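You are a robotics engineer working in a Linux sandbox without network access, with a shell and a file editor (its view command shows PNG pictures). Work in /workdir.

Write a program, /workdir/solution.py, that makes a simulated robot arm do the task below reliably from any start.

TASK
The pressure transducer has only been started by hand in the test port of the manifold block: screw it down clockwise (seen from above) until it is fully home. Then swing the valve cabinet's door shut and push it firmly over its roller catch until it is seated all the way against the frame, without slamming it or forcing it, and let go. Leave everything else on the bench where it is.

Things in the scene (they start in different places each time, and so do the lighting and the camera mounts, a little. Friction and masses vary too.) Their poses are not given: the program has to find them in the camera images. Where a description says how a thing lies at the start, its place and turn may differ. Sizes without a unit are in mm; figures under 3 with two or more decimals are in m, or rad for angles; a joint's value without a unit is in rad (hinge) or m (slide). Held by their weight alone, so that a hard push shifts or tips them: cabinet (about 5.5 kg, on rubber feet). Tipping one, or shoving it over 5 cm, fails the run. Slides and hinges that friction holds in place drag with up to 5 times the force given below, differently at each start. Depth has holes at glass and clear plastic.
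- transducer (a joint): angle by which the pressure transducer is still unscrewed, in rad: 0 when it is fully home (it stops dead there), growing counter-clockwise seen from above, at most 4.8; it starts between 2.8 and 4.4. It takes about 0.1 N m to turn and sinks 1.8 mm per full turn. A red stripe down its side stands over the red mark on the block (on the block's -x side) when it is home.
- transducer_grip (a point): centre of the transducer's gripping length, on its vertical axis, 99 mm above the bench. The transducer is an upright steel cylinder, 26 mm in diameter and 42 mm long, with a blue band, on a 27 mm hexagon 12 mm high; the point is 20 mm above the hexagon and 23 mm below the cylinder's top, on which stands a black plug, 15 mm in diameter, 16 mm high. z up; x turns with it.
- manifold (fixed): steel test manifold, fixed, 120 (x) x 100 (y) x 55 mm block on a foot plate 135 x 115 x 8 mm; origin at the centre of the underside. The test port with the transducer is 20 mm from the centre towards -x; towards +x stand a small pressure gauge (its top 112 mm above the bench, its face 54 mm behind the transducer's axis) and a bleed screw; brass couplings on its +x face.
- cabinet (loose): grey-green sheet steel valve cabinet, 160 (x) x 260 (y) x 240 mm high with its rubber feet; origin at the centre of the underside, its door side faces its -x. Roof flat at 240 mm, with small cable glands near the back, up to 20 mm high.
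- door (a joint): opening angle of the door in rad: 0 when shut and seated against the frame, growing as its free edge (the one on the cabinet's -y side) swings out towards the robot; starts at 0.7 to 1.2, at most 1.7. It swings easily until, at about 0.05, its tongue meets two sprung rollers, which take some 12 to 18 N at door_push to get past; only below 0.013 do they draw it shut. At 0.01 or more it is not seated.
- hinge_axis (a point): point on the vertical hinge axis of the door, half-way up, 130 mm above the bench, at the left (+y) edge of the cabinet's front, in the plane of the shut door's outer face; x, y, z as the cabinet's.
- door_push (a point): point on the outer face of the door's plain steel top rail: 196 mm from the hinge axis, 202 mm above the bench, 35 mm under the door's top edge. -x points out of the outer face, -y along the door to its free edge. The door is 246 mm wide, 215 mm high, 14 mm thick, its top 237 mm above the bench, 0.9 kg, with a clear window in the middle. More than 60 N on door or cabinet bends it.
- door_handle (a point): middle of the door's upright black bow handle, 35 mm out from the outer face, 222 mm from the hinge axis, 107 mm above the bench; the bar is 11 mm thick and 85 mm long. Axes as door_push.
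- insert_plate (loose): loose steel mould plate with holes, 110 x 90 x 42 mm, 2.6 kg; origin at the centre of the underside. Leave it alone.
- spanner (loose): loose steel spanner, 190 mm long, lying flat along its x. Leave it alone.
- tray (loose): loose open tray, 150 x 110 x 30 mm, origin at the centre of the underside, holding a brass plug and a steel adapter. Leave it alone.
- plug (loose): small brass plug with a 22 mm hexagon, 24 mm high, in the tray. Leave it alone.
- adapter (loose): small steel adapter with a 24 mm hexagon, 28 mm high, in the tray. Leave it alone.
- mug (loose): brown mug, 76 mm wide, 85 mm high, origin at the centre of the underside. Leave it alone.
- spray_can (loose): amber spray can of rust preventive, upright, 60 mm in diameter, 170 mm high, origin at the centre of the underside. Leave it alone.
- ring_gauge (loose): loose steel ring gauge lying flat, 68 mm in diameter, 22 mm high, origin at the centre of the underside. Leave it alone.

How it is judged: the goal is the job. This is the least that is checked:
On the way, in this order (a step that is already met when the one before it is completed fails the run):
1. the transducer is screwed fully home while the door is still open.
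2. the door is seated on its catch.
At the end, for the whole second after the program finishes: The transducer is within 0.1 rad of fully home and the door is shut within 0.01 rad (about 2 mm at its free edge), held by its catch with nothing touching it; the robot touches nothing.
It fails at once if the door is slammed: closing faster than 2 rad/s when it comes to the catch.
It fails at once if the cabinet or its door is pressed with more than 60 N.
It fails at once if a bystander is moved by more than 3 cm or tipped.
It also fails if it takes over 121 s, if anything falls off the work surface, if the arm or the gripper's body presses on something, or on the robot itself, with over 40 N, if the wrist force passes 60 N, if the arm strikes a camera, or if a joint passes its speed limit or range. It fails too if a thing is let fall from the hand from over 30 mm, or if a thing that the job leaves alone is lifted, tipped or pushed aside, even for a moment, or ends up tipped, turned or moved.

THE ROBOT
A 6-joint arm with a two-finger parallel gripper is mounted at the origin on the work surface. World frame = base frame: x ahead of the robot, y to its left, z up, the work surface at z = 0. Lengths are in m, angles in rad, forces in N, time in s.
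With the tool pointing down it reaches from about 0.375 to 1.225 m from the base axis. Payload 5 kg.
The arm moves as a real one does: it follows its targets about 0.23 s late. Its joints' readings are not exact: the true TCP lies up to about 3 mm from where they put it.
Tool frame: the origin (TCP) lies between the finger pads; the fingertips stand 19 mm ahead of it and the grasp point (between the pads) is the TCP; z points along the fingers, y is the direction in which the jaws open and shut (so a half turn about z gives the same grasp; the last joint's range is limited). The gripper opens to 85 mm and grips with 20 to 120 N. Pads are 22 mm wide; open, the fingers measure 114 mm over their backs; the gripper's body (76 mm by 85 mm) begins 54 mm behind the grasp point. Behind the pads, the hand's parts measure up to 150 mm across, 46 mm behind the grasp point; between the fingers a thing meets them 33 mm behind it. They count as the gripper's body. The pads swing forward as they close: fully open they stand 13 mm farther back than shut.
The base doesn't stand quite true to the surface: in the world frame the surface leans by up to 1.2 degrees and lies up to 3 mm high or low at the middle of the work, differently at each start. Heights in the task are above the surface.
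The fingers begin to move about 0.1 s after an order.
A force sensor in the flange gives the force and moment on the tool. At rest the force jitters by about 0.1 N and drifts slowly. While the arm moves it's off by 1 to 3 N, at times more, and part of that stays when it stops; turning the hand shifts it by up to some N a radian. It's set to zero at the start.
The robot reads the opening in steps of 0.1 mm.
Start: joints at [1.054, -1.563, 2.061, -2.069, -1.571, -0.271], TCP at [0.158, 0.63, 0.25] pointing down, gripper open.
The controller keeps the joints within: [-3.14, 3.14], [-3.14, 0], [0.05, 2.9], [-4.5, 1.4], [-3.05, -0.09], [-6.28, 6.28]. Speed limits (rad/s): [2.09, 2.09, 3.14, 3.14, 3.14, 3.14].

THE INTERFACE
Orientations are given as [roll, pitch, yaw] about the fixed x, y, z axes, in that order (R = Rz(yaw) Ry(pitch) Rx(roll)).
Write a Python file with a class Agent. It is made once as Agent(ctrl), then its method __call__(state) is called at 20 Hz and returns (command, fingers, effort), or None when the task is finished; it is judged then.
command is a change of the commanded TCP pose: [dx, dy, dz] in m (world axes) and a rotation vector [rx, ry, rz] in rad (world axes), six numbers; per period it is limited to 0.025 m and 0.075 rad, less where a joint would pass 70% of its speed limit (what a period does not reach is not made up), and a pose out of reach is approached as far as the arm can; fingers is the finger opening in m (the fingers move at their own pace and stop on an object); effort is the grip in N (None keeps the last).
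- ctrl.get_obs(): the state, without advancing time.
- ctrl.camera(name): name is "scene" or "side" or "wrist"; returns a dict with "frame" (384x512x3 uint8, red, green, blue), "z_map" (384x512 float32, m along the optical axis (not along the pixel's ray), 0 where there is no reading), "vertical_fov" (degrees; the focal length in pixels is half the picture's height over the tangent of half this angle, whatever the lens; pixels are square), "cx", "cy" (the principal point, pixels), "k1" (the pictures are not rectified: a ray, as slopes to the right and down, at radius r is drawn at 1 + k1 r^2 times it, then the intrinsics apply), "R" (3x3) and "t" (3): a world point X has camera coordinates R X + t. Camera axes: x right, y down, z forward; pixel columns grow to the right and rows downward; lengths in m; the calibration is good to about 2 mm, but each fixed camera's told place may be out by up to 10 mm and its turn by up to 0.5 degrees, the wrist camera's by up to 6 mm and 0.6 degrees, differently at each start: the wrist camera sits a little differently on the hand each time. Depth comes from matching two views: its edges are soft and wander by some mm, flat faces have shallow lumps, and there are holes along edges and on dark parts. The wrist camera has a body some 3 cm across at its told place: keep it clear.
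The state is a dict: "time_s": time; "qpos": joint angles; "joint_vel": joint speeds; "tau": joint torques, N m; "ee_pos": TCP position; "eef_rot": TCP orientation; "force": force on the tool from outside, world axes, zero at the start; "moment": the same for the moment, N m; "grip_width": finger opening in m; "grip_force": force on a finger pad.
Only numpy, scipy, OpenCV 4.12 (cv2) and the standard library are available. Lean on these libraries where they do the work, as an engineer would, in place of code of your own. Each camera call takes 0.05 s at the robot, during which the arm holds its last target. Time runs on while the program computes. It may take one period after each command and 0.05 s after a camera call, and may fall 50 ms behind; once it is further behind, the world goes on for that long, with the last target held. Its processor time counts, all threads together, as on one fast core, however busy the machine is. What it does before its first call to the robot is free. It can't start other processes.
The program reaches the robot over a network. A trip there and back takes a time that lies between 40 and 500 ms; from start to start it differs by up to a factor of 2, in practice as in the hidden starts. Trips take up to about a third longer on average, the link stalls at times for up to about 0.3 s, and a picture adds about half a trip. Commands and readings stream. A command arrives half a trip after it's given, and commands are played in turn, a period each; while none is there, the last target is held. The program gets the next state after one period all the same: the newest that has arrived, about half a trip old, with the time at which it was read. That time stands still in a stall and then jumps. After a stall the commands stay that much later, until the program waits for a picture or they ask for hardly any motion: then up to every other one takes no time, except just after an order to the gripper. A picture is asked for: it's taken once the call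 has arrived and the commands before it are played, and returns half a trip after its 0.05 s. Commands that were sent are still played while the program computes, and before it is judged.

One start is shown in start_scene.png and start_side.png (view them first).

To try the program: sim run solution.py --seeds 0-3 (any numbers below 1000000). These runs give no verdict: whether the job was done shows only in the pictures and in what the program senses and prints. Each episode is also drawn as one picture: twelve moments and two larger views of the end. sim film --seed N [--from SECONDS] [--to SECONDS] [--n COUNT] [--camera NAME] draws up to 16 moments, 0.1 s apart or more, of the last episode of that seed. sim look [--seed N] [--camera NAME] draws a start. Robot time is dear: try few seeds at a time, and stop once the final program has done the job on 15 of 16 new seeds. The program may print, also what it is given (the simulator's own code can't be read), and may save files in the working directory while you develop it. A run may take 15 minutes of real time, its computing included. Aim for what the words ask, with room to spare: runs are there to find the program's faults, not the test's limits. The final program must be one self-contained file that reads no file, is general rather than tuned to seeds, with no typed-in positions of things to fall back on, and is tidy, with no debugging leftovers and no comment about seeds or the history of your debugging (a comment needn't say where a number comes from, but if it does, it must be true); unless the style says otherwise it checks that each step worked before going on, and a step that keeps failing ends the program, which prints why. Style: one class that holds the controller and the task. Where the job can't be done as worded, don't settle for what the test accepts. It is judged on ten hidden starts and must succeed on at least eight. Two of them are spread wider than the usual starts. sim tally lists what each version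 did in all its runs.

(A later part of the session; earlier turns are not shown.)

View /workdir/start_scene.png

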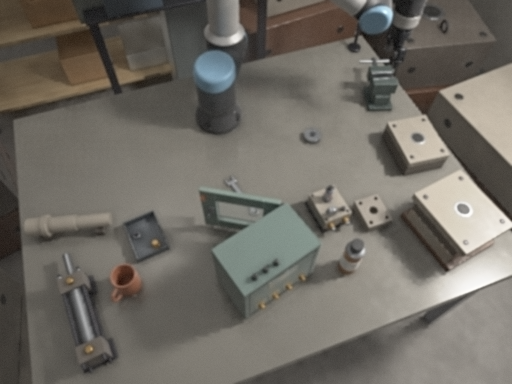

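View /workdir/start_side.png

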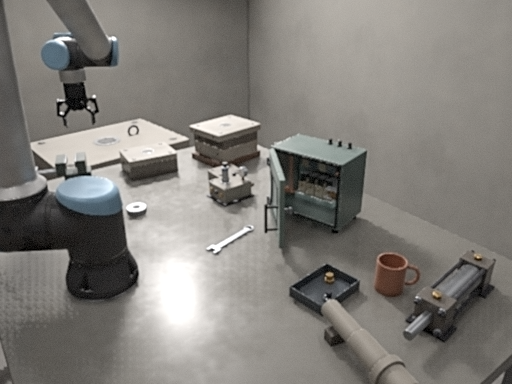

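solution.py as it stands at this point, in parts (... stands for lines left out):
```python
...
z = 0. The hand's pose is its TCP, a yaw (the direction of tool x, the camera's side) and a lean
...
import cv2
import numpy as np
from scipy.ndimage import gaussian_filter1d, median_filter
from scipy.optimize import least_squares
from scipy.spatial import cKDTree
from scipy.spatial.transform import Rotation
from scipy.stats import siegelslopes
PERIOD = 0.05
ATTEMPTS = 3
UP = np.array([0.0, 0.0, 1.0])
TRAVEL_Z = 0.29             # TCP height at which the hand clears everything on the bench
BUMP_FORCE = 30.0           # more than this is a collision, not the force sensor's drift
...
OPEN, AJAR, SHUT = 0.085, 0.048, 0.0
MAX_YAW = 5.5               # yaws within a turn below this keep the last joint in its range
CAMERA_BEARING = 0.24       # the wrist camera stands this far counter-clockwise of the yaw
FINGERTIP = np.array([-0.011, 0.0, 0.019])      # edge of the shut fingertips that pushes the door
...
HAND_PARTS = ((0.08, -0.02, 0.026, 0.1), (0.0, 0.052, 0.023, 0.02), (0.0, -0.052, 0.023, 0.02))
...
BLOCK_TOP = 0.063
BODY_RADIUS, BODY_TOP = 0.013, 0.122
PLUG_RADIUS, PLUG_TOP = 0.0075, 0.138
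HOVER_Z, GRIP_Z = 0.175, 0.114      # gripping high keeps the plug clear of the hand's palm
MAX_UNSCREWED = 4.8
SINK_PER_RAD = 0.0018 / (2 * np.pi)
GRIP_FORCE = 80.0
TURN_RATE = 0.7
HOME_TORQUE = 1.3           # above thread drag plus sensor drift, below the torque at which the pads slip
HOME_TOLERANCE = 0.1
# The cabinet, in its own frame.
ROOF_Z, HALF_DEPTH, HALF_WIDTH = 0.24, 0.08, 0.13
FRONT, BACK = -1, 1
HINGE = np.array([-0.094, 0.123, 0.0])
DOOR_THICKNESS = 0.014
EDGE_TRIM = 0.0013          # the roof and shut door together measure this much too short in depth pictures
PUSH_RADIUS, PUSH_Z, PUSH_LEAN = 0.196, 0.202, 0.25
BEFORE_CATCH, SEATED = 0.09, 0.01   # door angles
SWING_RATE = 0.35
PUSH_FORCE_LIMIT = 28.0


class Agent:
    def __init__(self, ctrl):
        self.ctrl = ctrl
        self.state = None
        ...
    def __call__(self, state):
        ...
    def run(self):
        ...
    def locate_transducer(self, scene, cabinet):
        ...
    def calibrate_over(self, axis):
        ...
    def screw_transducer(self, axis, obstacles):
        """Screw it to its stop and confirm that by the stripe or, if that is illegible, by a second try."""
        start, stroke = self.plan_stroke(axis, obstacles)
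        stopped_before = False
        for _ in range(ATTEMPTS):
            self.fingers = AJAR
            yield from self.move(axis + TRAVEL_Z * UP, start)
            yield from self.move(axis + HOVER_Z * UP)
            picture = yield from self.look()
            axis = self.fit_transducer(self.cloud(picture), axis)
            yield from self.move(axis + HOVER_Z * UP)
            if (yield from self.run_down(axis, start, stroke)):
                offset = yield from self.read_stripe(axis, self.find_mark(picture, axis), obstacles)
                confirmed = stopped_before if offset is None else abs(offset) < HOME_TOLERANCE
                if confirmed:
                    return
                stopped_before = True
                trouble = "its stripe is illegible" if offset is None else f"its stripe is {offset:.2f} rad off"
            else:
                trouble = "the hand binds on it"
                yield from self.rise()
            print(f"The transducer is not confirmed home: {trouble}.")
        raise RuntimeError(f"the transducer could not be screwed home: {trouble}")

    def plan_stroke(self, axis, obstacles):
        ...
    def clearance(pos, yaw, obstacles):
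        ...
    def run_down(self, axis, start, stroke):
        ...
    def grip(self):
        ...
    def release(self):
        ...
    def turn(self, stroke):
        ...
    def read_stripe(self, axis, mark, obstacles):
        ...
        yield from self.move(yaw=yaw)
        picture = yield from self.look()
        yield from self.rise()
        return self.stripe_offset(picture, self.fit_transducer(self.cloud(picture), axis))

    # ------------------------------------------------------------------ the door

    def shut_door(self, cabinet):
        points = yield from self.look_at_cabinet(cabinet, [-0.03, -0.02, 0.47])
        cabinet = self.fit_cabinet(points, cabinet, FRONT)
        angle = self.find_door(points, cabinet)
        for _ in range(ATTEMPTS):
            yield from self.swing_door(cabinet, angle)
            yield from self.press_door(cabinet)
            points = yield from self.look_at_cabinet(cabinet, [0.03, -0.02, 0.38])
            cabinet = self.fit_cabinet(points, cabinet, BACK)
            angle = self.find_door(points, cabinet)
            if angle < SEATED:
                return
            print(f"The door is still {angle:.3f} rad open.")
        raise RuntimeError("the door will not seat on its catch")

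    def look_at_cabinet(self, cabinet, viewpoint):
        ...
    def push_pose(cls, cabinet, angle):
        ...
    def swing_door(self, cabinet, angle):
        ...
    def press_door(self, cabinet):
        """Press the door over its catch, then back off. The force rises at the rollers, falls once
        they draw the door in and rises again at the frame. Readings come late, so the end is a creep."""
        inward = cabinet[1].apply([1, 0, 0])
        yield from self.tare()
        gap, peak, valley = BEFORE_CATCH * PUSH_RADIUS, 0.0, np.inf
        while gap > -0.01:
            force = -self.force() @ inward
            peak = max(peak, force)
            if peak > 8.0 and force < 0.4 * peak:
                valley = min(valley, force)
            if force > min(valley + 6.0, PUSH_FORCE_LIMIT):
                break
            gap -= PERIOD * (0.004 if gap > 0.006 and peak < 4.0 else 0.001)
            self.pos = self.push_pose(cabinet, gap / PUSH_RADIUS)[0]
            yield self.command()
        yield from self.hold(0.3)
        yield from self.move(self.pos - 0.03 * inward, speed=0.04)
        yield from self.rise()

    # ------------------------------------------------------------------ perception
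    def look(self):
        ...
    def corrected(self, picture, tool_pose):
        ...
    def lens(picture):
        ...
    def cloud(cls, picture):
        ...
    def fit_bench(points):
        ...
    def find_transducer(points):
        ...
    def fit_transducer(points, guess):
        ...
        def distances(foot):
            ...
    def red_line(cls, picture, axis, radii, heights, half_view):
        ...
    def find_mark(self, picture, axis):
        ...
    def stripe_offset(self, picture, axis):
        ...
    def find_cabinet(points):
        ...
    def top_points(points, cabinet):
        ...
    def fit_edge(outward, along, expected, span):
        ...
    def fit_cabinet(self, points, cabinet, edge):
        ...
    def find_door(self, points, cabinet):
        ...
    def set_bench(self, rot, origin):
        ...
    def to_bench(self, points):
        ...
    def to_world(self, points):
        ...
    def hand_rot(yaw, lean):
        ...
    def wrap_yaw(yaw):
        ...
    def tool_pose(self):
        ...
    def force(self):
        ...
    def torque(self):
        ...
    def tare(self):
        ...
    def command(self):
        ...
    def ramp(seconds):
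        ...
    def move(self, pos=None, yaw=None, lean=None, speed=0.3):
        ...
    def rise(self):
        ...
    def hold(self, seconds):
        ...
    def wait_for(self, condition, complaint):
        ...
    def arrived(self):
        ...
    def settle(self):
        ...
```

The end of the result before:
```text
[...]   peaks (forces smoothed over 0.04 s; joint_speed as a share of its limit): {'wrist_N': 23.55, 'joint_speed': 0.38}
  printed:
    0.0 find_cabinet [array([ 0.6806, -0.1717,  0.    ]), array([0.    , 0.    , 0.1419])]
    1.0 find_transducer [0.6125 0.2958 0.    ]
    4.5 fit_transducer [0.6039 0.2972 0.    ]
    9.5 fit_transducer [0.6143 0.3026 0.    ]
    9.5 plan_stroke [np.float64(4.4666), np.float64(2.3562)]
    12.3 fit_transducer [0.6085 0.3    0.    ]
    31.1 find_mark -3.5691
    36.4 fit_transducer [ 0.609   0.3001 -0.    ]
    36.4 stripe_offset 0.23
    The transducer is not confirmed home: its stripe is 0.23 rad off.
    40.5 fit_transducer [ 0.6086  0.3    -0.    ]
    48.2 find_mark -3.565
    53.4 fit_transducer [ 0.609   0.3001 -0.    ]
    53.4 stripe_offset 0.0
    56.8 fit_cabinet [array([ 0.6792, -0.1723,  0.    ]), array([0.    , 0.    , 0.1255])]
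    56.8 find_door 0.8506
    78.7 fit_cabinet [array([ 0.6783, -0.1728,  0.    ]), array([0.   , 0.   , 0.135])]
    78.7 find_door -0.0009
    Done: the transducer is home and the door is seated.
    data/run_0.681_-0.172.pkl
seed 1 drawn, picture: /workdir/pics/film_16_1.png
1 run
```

```bash
cd /workdir; python3 - <<'E'
s=open('solution.py').read()
def rep(a,b):
    global s
    assert s.count(a)==1,a
    s=s.replace(a,b)
rep("BEFORE_CATCH, SEATED = 0.09, 0.01   # door angles\n","BEFORE_CATCH = 0.09\nLOOKS_SHUT = 0.02           # pictures give the angle to about 0.01; resting on the rollers it is 0.05\n")
rep("""    def shut_door(self, cabinet):
""","""    def shut_door(self, cabinet):
        \"\"\"Push the door shut until its seating is both felt and seen.\"\"\"
""")
rep("            yield from self.press_door(cabinet)\n","            felt = yield from self.press_door(cabinet)\n")
rep("""            if angle < SEATED:
                return
            print(f"The door is still {angle:.3f} rad open.")
""","""            print(f"The door was {'' if felt else 'not '}felt to seat and is seen at {angle:.3f} rad.")
            if felt and angle < LOOKS_SHUT:
                return
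""")
rep('''        """Press the door over its catch, then back off. The force rises at the rollers, falls once
        they draw the door in and rises again at the frame. Readings come late, so the end is a creep."""
''','''        """Press the door over its catch and back off; True if it was felt to meet the frame.
        The force rises at the rollers, falls once they draw the door in and rises again at the
        frame. Readings come late, so the last millimetres are a creep."""
''')
rep("""        while gap > -0.01:
            force = -self.force() @ inward
            peak = max(peak, force)
            if peak > 8.0 and force < 0.4 * peak:
                valley = min(valley, force)
            if force > min(valley + 6.0, PUSH_FORCE_LIMIT):
                break
""","""        force, seated = 0.0, False
        while not seated and gap > -0.01 and force < PUSH_FORCE_LIMIT:
            force = -self.force() @ inward
            peak = max(peak, force)
            over_rollers = peak > 8.0 and force < 0.4 * peak
            already_in = peak < 4.0 and gap < 0.003
            if over_rollers or already_in:
                valley = min(valley, force)
            seated = force > valley + 6.0
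""")
rep("""        yield from self.move(self.pos - 0.03 * inward, speed=0.04)
        yield from self.rise()
""","""        yield from self.move(self.pos - 0.03 * inward, speed=0.04)
        yield from self.rise()
        return seated
""")
rep("PUSH_FORCE_LIMIT = 28.0","PUSH_FORCE_LIMIT = 25.0")
rep("""                confirmed = stopped_before if offset is None else abs(offset) < HOME_TOLERANCE
                if confirmed:
                    return
                stopped_before = True
                trouble = "its stripe is illegible" if offset is None else f"its stripe is {offset:.2f} rad off"
            else:
                trouble = "the hand binds on it"
                yield from self.rise()
            print(f"The transducer is not confirmed home: {trouble}.")
        raise RuntimeError(f"the transducer could not be screwed home: {trouble}")
""","""                stripe = "illegible" if offset is None else f"{offset:.2f} rad from the mark"
                print(f"The transducer stopped dead; its stripe is {stripe}.")
                confirmed = stopped_before if offset is None else abs(offset) < HOME_TOLERANCE
                if confirmed:
                    return
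                stopped_before = True
            else:
                print("The hand binds on the transducer.")
                yield from self.rise()
        raise RuntimeError("the transducer could not be screwed home")
""")
open('solution.py','w').write(s)
E
cat > f2.py <<E
$(cat solution.py devtail.py)
_Dev = Agent
class Agent(_Dev):
    n=0
    def press_door(s,cab):
        s.n+=1; r=yield from super().press_door(cab); print('felt',r,'peak',max(np.linalg.norm(l['F']) for l in s.log[-150:]))
        return r and s.n>1
E
sim run f2.py --seeds 7
for s in $(seq 100 123); do sim look --seed $s --camera scene; done | awk '{print $2}' > looks.txt
python3 -c "
import cv2,numpy as np
im=[cv2.putText(cv2.imread(l.strip())[90:340,90:440].copy(),str(100+i),(5,20),0,.7,(0,255,255),2) for i,l in enumerate(open('looks.txt'))]
cv2.imwrite('a.png',np.vstack([np.hstack(im[i:i+6]) for i in range(0,24,6)]))"
```

View /workdir/a.png

```text
seed 7: ran (80.99 s, 0.16 s of it while the program computed)
  peaks (forces smoothed over 0.04 s; joint_speed as a share of its limit): {'wrist_N': 22.73, 'joint_speed': 0.41}
  printed:
    0.0 find_cabinet [array([ 0.6953, -0.2098,  0.    ]), array([ 0.    ,  0.    , -0.5517])]
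    1.0 find_transducer [0.5079 0.4049 0.    ]
    3.8 fit_transducer [0.511  0.4047 0.    ]
    8.5 fit_transducer [0.5139 0.4096 0.    ]
    8.5 plan_stroke [np.float64(4.4666), np.float64(2.3562)]
    11.0 fit_transducer [0.5126 0.407  0.    ]
    29.2 find_mark -3.1962
    33.0 fit_transducer [ 0.5128  0.4071 -0.    ]
    33.0 stripe_offset -0.01
    The transducer stopped dead; its stripe is -0.01 rad from the mark.
    36.5 fit_cabinet [array([ 0.7063, -0.2152,  0.    ]), array([ 0.    ,  0.    , -0.5508])]
    36.5 find_door 0.8514
    felt True peak 19.34569789399029
    58.8 fit_cabinet [array([ 0.7053, -0.214 ,  0.    ]), array([ 0.    ,  0.    , -0.5391])]
    58.8 find_door -0.001
    The door was not felt to seat and is seen at -0.001 rad.
    felt True peak 16.99098465972888
    78.1 fit_cabinet [array([ 0.7053, -0.2147,  0.    ]), array([ 0.    ,  0.    , -0.5423])]
    78.1 find_door -0.0014
    The door was felt to seat and is seen at -0.001 rad.
    Done: the transducer is home and the door is seated.
    data/run_0.695_-0.210.pkl
seed 7 drawn, picture: /workdir/pics/film_17_7.png
1 run
```

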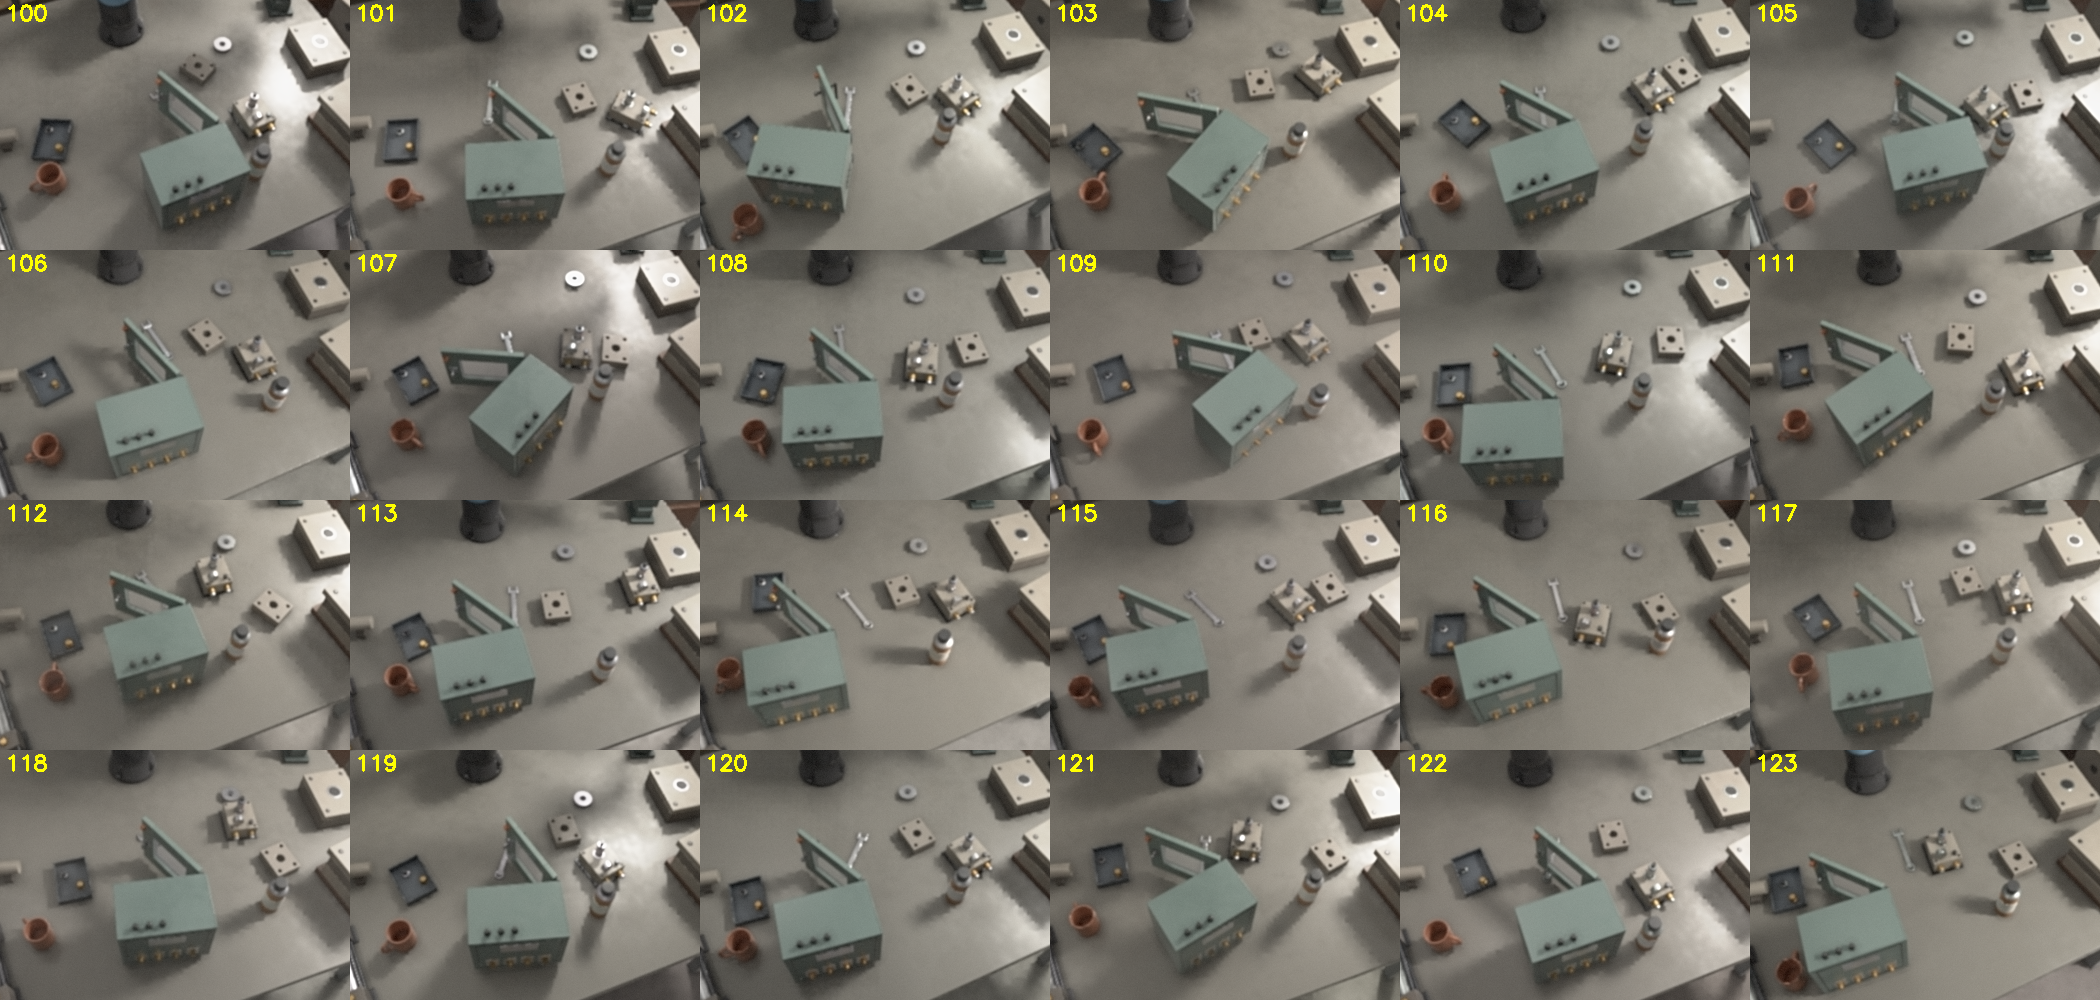

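```bash
cd /workdir; sim run solution.py --seeds 100-107
```

```text
seed 100: ran (67.66 s, 0.15 s of it while the program computed)
  peaks (forces smoothed over 0.04 s; joint_speed as a share of its limit): {'wrist_N': 23.1, 'joint_speed': 0.45}
  printed:
    The transducer stopped dead; its stripe is -0.01 rad from the mark.
    The door was felt to seat and is seen at 0.000 rad.
    Done: the transducer is home and the door is seated.
seed 101: ran (62.03 s, 0.17 s of it while the program computed)
  peaks (forces smoothed over 0.04 s; joint_speed as a share of its limit): {'wrist_N': 22.82, 'joint_speed': 0.38}
  printed:
    The transducer stopped dead; its stripe is 0.01 rad from the mark.
    The door was felt to seat and is seen at -0.003 rad.
    Done: the transducer is home and the door is seated.
seed 102: ran (66.66 s, 0.13 s of it while the program computed)
  peaks (forces smoothed over 0.04 s; joint_speed as a share of its limit): {'wrist_N': 22.49, 'joint_speed': 0.46}
  printed:
    The transducer stopped dead; its stripe is -0.01 rad from the mark.
    The door was felt to seat and is seen at 0.003 rad.
    Done: the transducer is home and the door is seated.
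seed 103: ran (62.23 s, 0.16 s of it while the program computed)
  peaks (forces smoothed over 0.04 s; joint_speed as a share of its limit): {'wrist_N': 23.42, 'joint_speed': 0.38}
  printed:
    The transducer stopped dead; its stripe is 0.00 rad from the mark.
    The door was felt to seat and is seen at -0.005 rad.
    Done: the transducer is home and the door is seated.
seed 104: ran (63.6 s, 0.14 s of it while the program computed)
  peaks (forces smoothed over 0.04 s; joint_speed as a share of its limit): {'wrist_N': 23.3, 'joint_speed': 0.38}
  printed:
    The transducer stopped dead; its stripe is -0.01 rad from the mark.
    The door was felt to seat and is seen at -0.007 rad.
    Done: the transducer is home and the door is seated.
seed 105: ran (64.02 s, 0.15 s of it while the program computed)
  peaks (forces smoothed over 0.04 s; joint_speed as a share of its limit): {'wrist_N': 22.76, 'joint_speed': 0.38}
  printed:
    The transducer stopped dead; its stripe is 0.00 rad from the mark.
    The door was felt to seat and is seen at -0.002 rad.
    Done: the transducer is home and the door is seated.
seed 106: ran (61.36 s, 0.12 s of it while the program computed)
  peaks (forces smoothed over 0.04 s; joint_speed as a share of its limit): {'wrist_N': 22.93, 'joint_speed': 0.41}
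  printed:
    The transducer stopped dead; its stripe is 0.01 rad from the mark.
    The door was felt to seat and is seen at -0.006 rad.
    Done: the transducer is home and the door is seated.
seed 107: ran (62.7 s, 0.15 s of it while the program computed)
  peaks (forces smoothed over 0.04 s; joint_speed as a share of its limit): {'wrist_N': 22.61, 'joint_speed': 0.38}
  printed:
    The transducer stopped dead; its stripe is 0.00 rad from the mark.
    The door was felt to seat and is seen at -0.003 rad.
    Done: the transducer is home and the door is seated.
seed 100 drawn, picture: /workdir/pics/film_25_100.png
seed 101 drawn, picture: /workdir/pics/film_25_101.png
seed 102 drawn, picture: /workdir/pics/film_25_102.png
seed 103 drawn, picture: /workdir/pics/film_25_103.png
seed 104 drawn, picture: /workdir/pics/film_25_104.png
seed 105 drawn, picture: /workdir/pics/film_25_105.png
seed 106 drawn, picture: /workdir/pics/film_25_106.png
seed 107 drawn, picture: /workdir/pics/film_25_107.png
8 run
```

```bash
cd /workdir; sim run solution.py --seeds 108-115; python3 -c "
import cv2,numpy as np,glob
fs=[glob.glob(f'pics/film_*_{s}.png')[-1] for s in range(100,116)]
im=[cv2.imread(f) for f in fs]
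t=[np.hstack([cv2.resize(i[675:1000,100:600],(330,225)),i[:225,:300],i[450:675,900:]]) for i in im]
cv2.imwrite('a.png',np.vstack([np.hstack(t[k:k+2]) for k in range(0,16,2)]))"
```

View /workdir/a.png

View /workdir/pics/film_25_105.png

```text
seed 108: ran (66.85 s, 0.15 s of it while the program computed)
  peaks (forces smoothed over 0.04 s; joint_speed as a share of its limit): {'wrist_N': 23.01, 'joint_speed': 0.38}
  printed:
    The transducer stopped dead; its stripe is -0.01 rad from the mark.
    The door was felt to seat and is seen at -0.005 rad.
    Done: the transducer is home and the door is seated.
seed 109: ran (64.18 s, 0.14 s of it while the program computed)
  peaks (forces smoothed over 0.04 s; joint_speed as a share of its limit): {'wrist_N': 22.86, 'joint_speed': 0.38}
  printed:
    The transducer stopped dead; its stripe is 0.00 rad from the mark.
    The door was felt to seat and is seen at -0.003 rad.
    Done: the transducer is home and the door is seated.
seed 110: ran (71.3 s, 0.15 s of it while the program computed)
  peaks (forces smoothed over 0.04 s; joint_speed as a share of its limit): {'wrist_N': 22.31, 'joint_speed': 0.38}
  printed:
    The transducer stopped dead; its stripe is -0.01 rad from the mark.
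    The door was felt to seat and is seen at -0.002 rad.
    Done: the transducer is home and the door is seated.
seed 111: ran (61.89 s, 0.13 s of it while the program computed)
  peaks (forces smoothed over 0.04 s; joint_speed as a share of its limit): {'wrist_N': 22.36, 'joint_speed': 0.38}
  printed:
    The transducer stopped dead; its stripe is 0.00 rad from the mark.
    The door was felt to seat and is seen at -0.000 rad.
    Done: the transducer is home and the door is seated.
seed 112: ran (64.25 s, 0.15 s of it while the program computed)
  peaks (forces smoothed over 0.04 s; joint_speed as a share of its limit): {'wrist_N': 22.84, 'joint_speed': 0.38}
  printed:
    The transducer stopped dead; its stripe is 0.00 rad from the mark.
    The door was felt to seat and is seen at 0.000 rad.
    Done: the transducer is home and the door is seated.
seed 113: ran (64.93 s, 0.12 s of it while the program computed)
  peaks (forces smoothed over 0.04 s; joint_speed as a share of its limit): {'wrist_N': 22.7, 'joint_speed': 0.38}
  printed:
    The transducer stopped dead; its stripe is 0.00 rad from the mark.
    The door was felt to seat and is seen at -0.004 rad.
    Done: the transducer is home and the door is seated.
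seed 114: ran (64.94 s, 0.12 s of it while the program computed)
  peaks (forces smoothed over 0.04 s; joint_speed as a share of its limit): {'wrist_N': 22.56, 'joint_speed': 0.38}
  printed:
    The transducer stopped dead; its stripe is -0.01 rad from the mark.
    The door was felt to seat and is seen at 0.003 rad.
    Done: the transducer is home and the door is seated.
seed 115: ran (60.33 s, 0.14 s of it while the program computed)
  peaks (forces smoothed over 0.04 s; joint_speed as a share of its limit): {'wrist_N': 23.66, 'joint_speed': 0.38}
  printed:
    The transducer stopped dead; its stripe is -0.01 rad from the mark.
    The door was felt to seat and is seen at -0.003 rad.
    Done: the transducer is home and the door is seated.
seed 108 drawn, picture: /workdir/pics/film_33_108.png
seed 109 drawn, picture: /workdir/pics/film_33_109.png
seed 110 drawn, picture: /workdir/pics/film_33_110.png
seed 111 drawn, picture: /workdir/pics/film_33_111.png
seed 112 drawn, picture: /workdir/pics/film_33_112.png
seed 113 drawn, picture: /workdir/pics/film_33_113.png
seed 114 drawn, picture: /workdir/pics/film_33_114.png
seed 115 drawn, picture: /workdir/pics/film_33_115.png
8 run
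```

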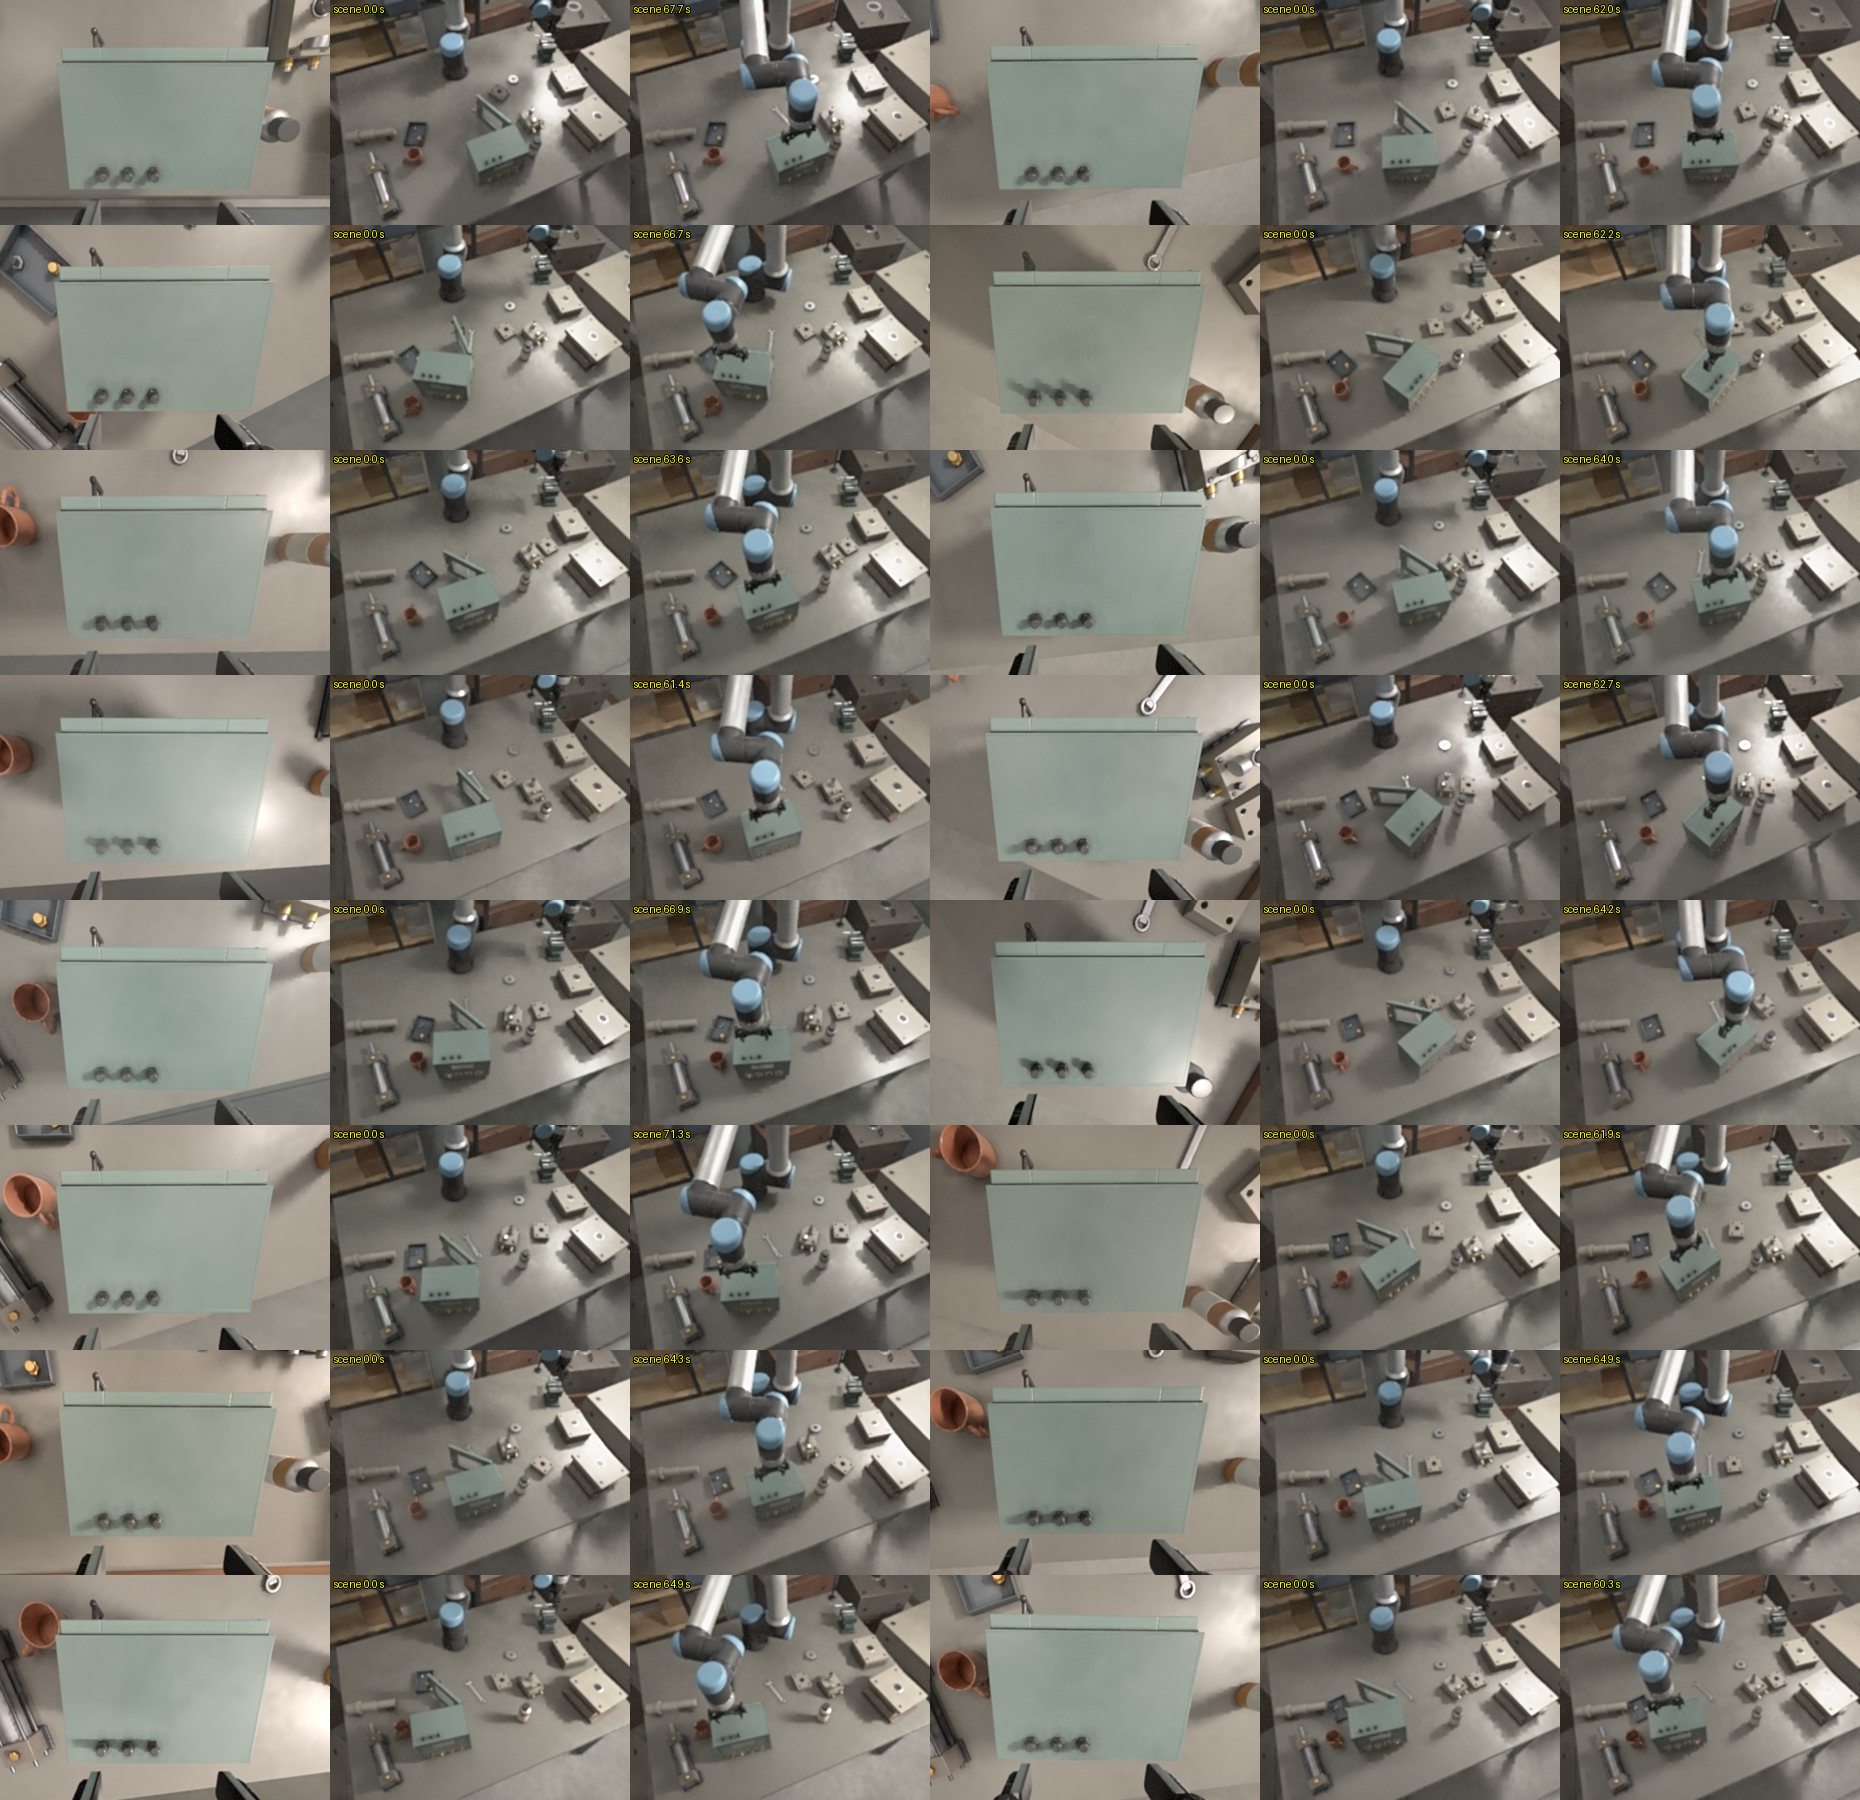

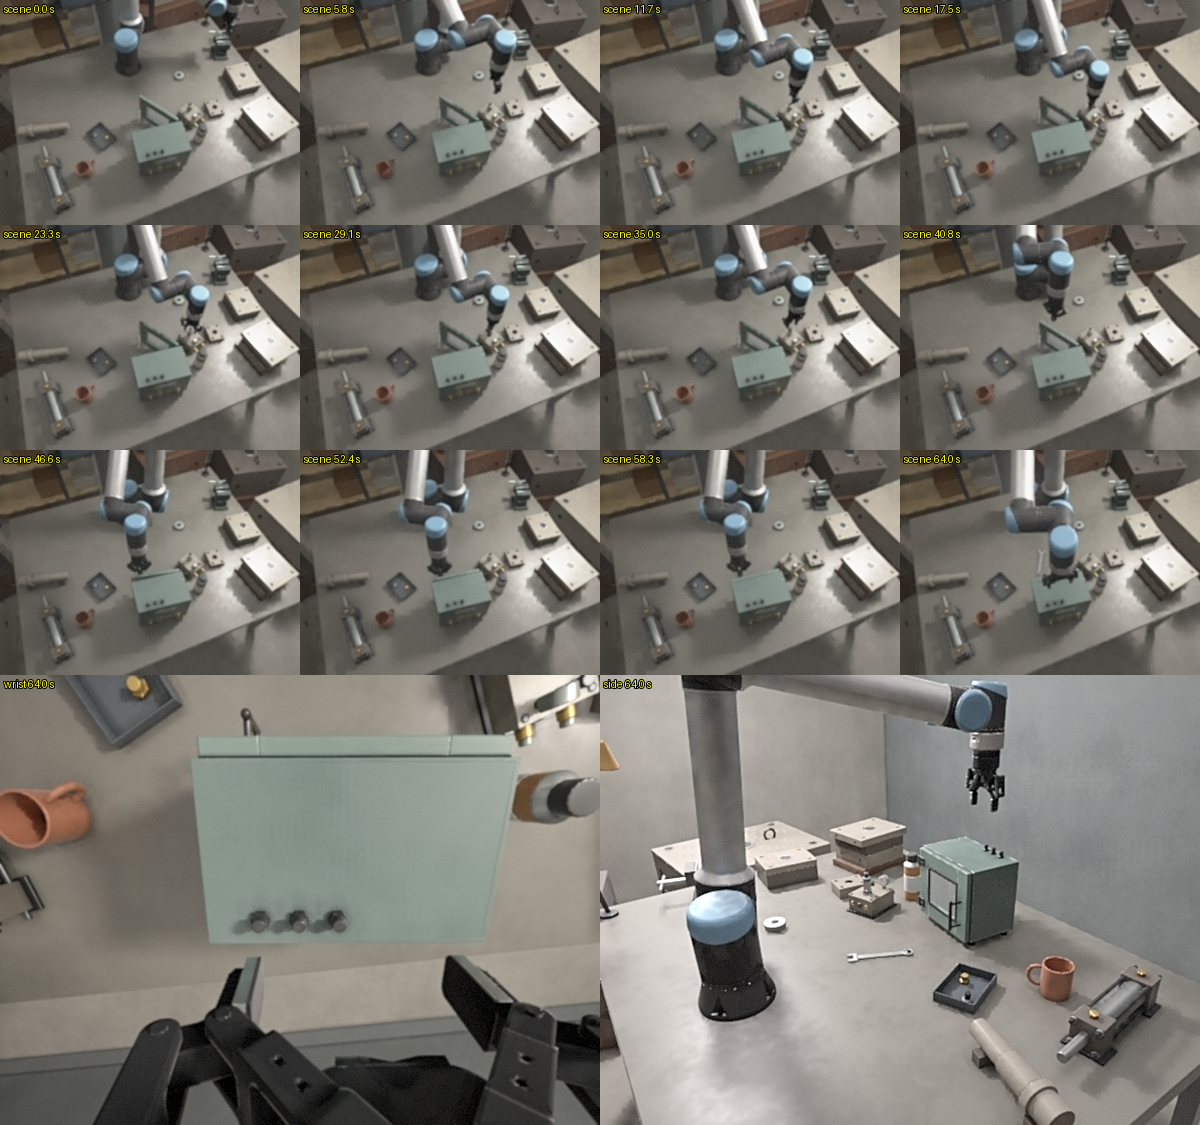

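```bash
cd /workdir; rm -rf an*.py t0.py t1.py f0.py f1.py f2.py fault.py dev.py devtail.py grab.py probe.py plot.py util.py looks.txt a.png b.png data __pycache__; ls; sim tally; grep -nE "open\(|pickle|seed" solution.py; wc -l solution.py
```

```text
pics
solution.py
start_scene.png
start_side.png
version 1, grab.py: 6 runs, on seeds 0-5; peak wrist force 0 N, highest fall 0 mm, largest shift of a thing to be left alone 0 mm
version 2, probe.py: 2 runs, on seeds 1-2; peak wrist force 1 N, highest fall 0 mm, largest shift of a thing to be left alone 0 mm
version 3, dev.py: 2 runs, on seeds 1-2; peak wrist force 28 N, highest fall 0 mm, largest shift of a thing to be left alone 0 mm
version 4, dev.py: 4 runs, on seeds 3-6; peak wrist force 24 N, highest fall 0 mm, largest shift of a thing to be left alone 0 mm
version 5, f0.py: 1 runs, on seeds 0; peak wrist force 40 N, highest fall 0 mm, largest shift of a thing to be left alone 0 mm
version 6, f1.py: 1 runs, on seeds 1; peak wrist force 24 N, highest fall 0 mm, largest shift of a thing to be left alone 0 mm
version 7, f2.py: 1 runs, on seeds 7; peak wrist force 23 N, highest fall 0 mm, largest shift of a thing to be left alone 0 mm
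version 8, solution.py as it stands: 16 runs, on seeds 100-115; peak wrist force 24 N, highest fall 0 mm, largest shift of a thing to be left alone 0 mm
577 solution.py
```

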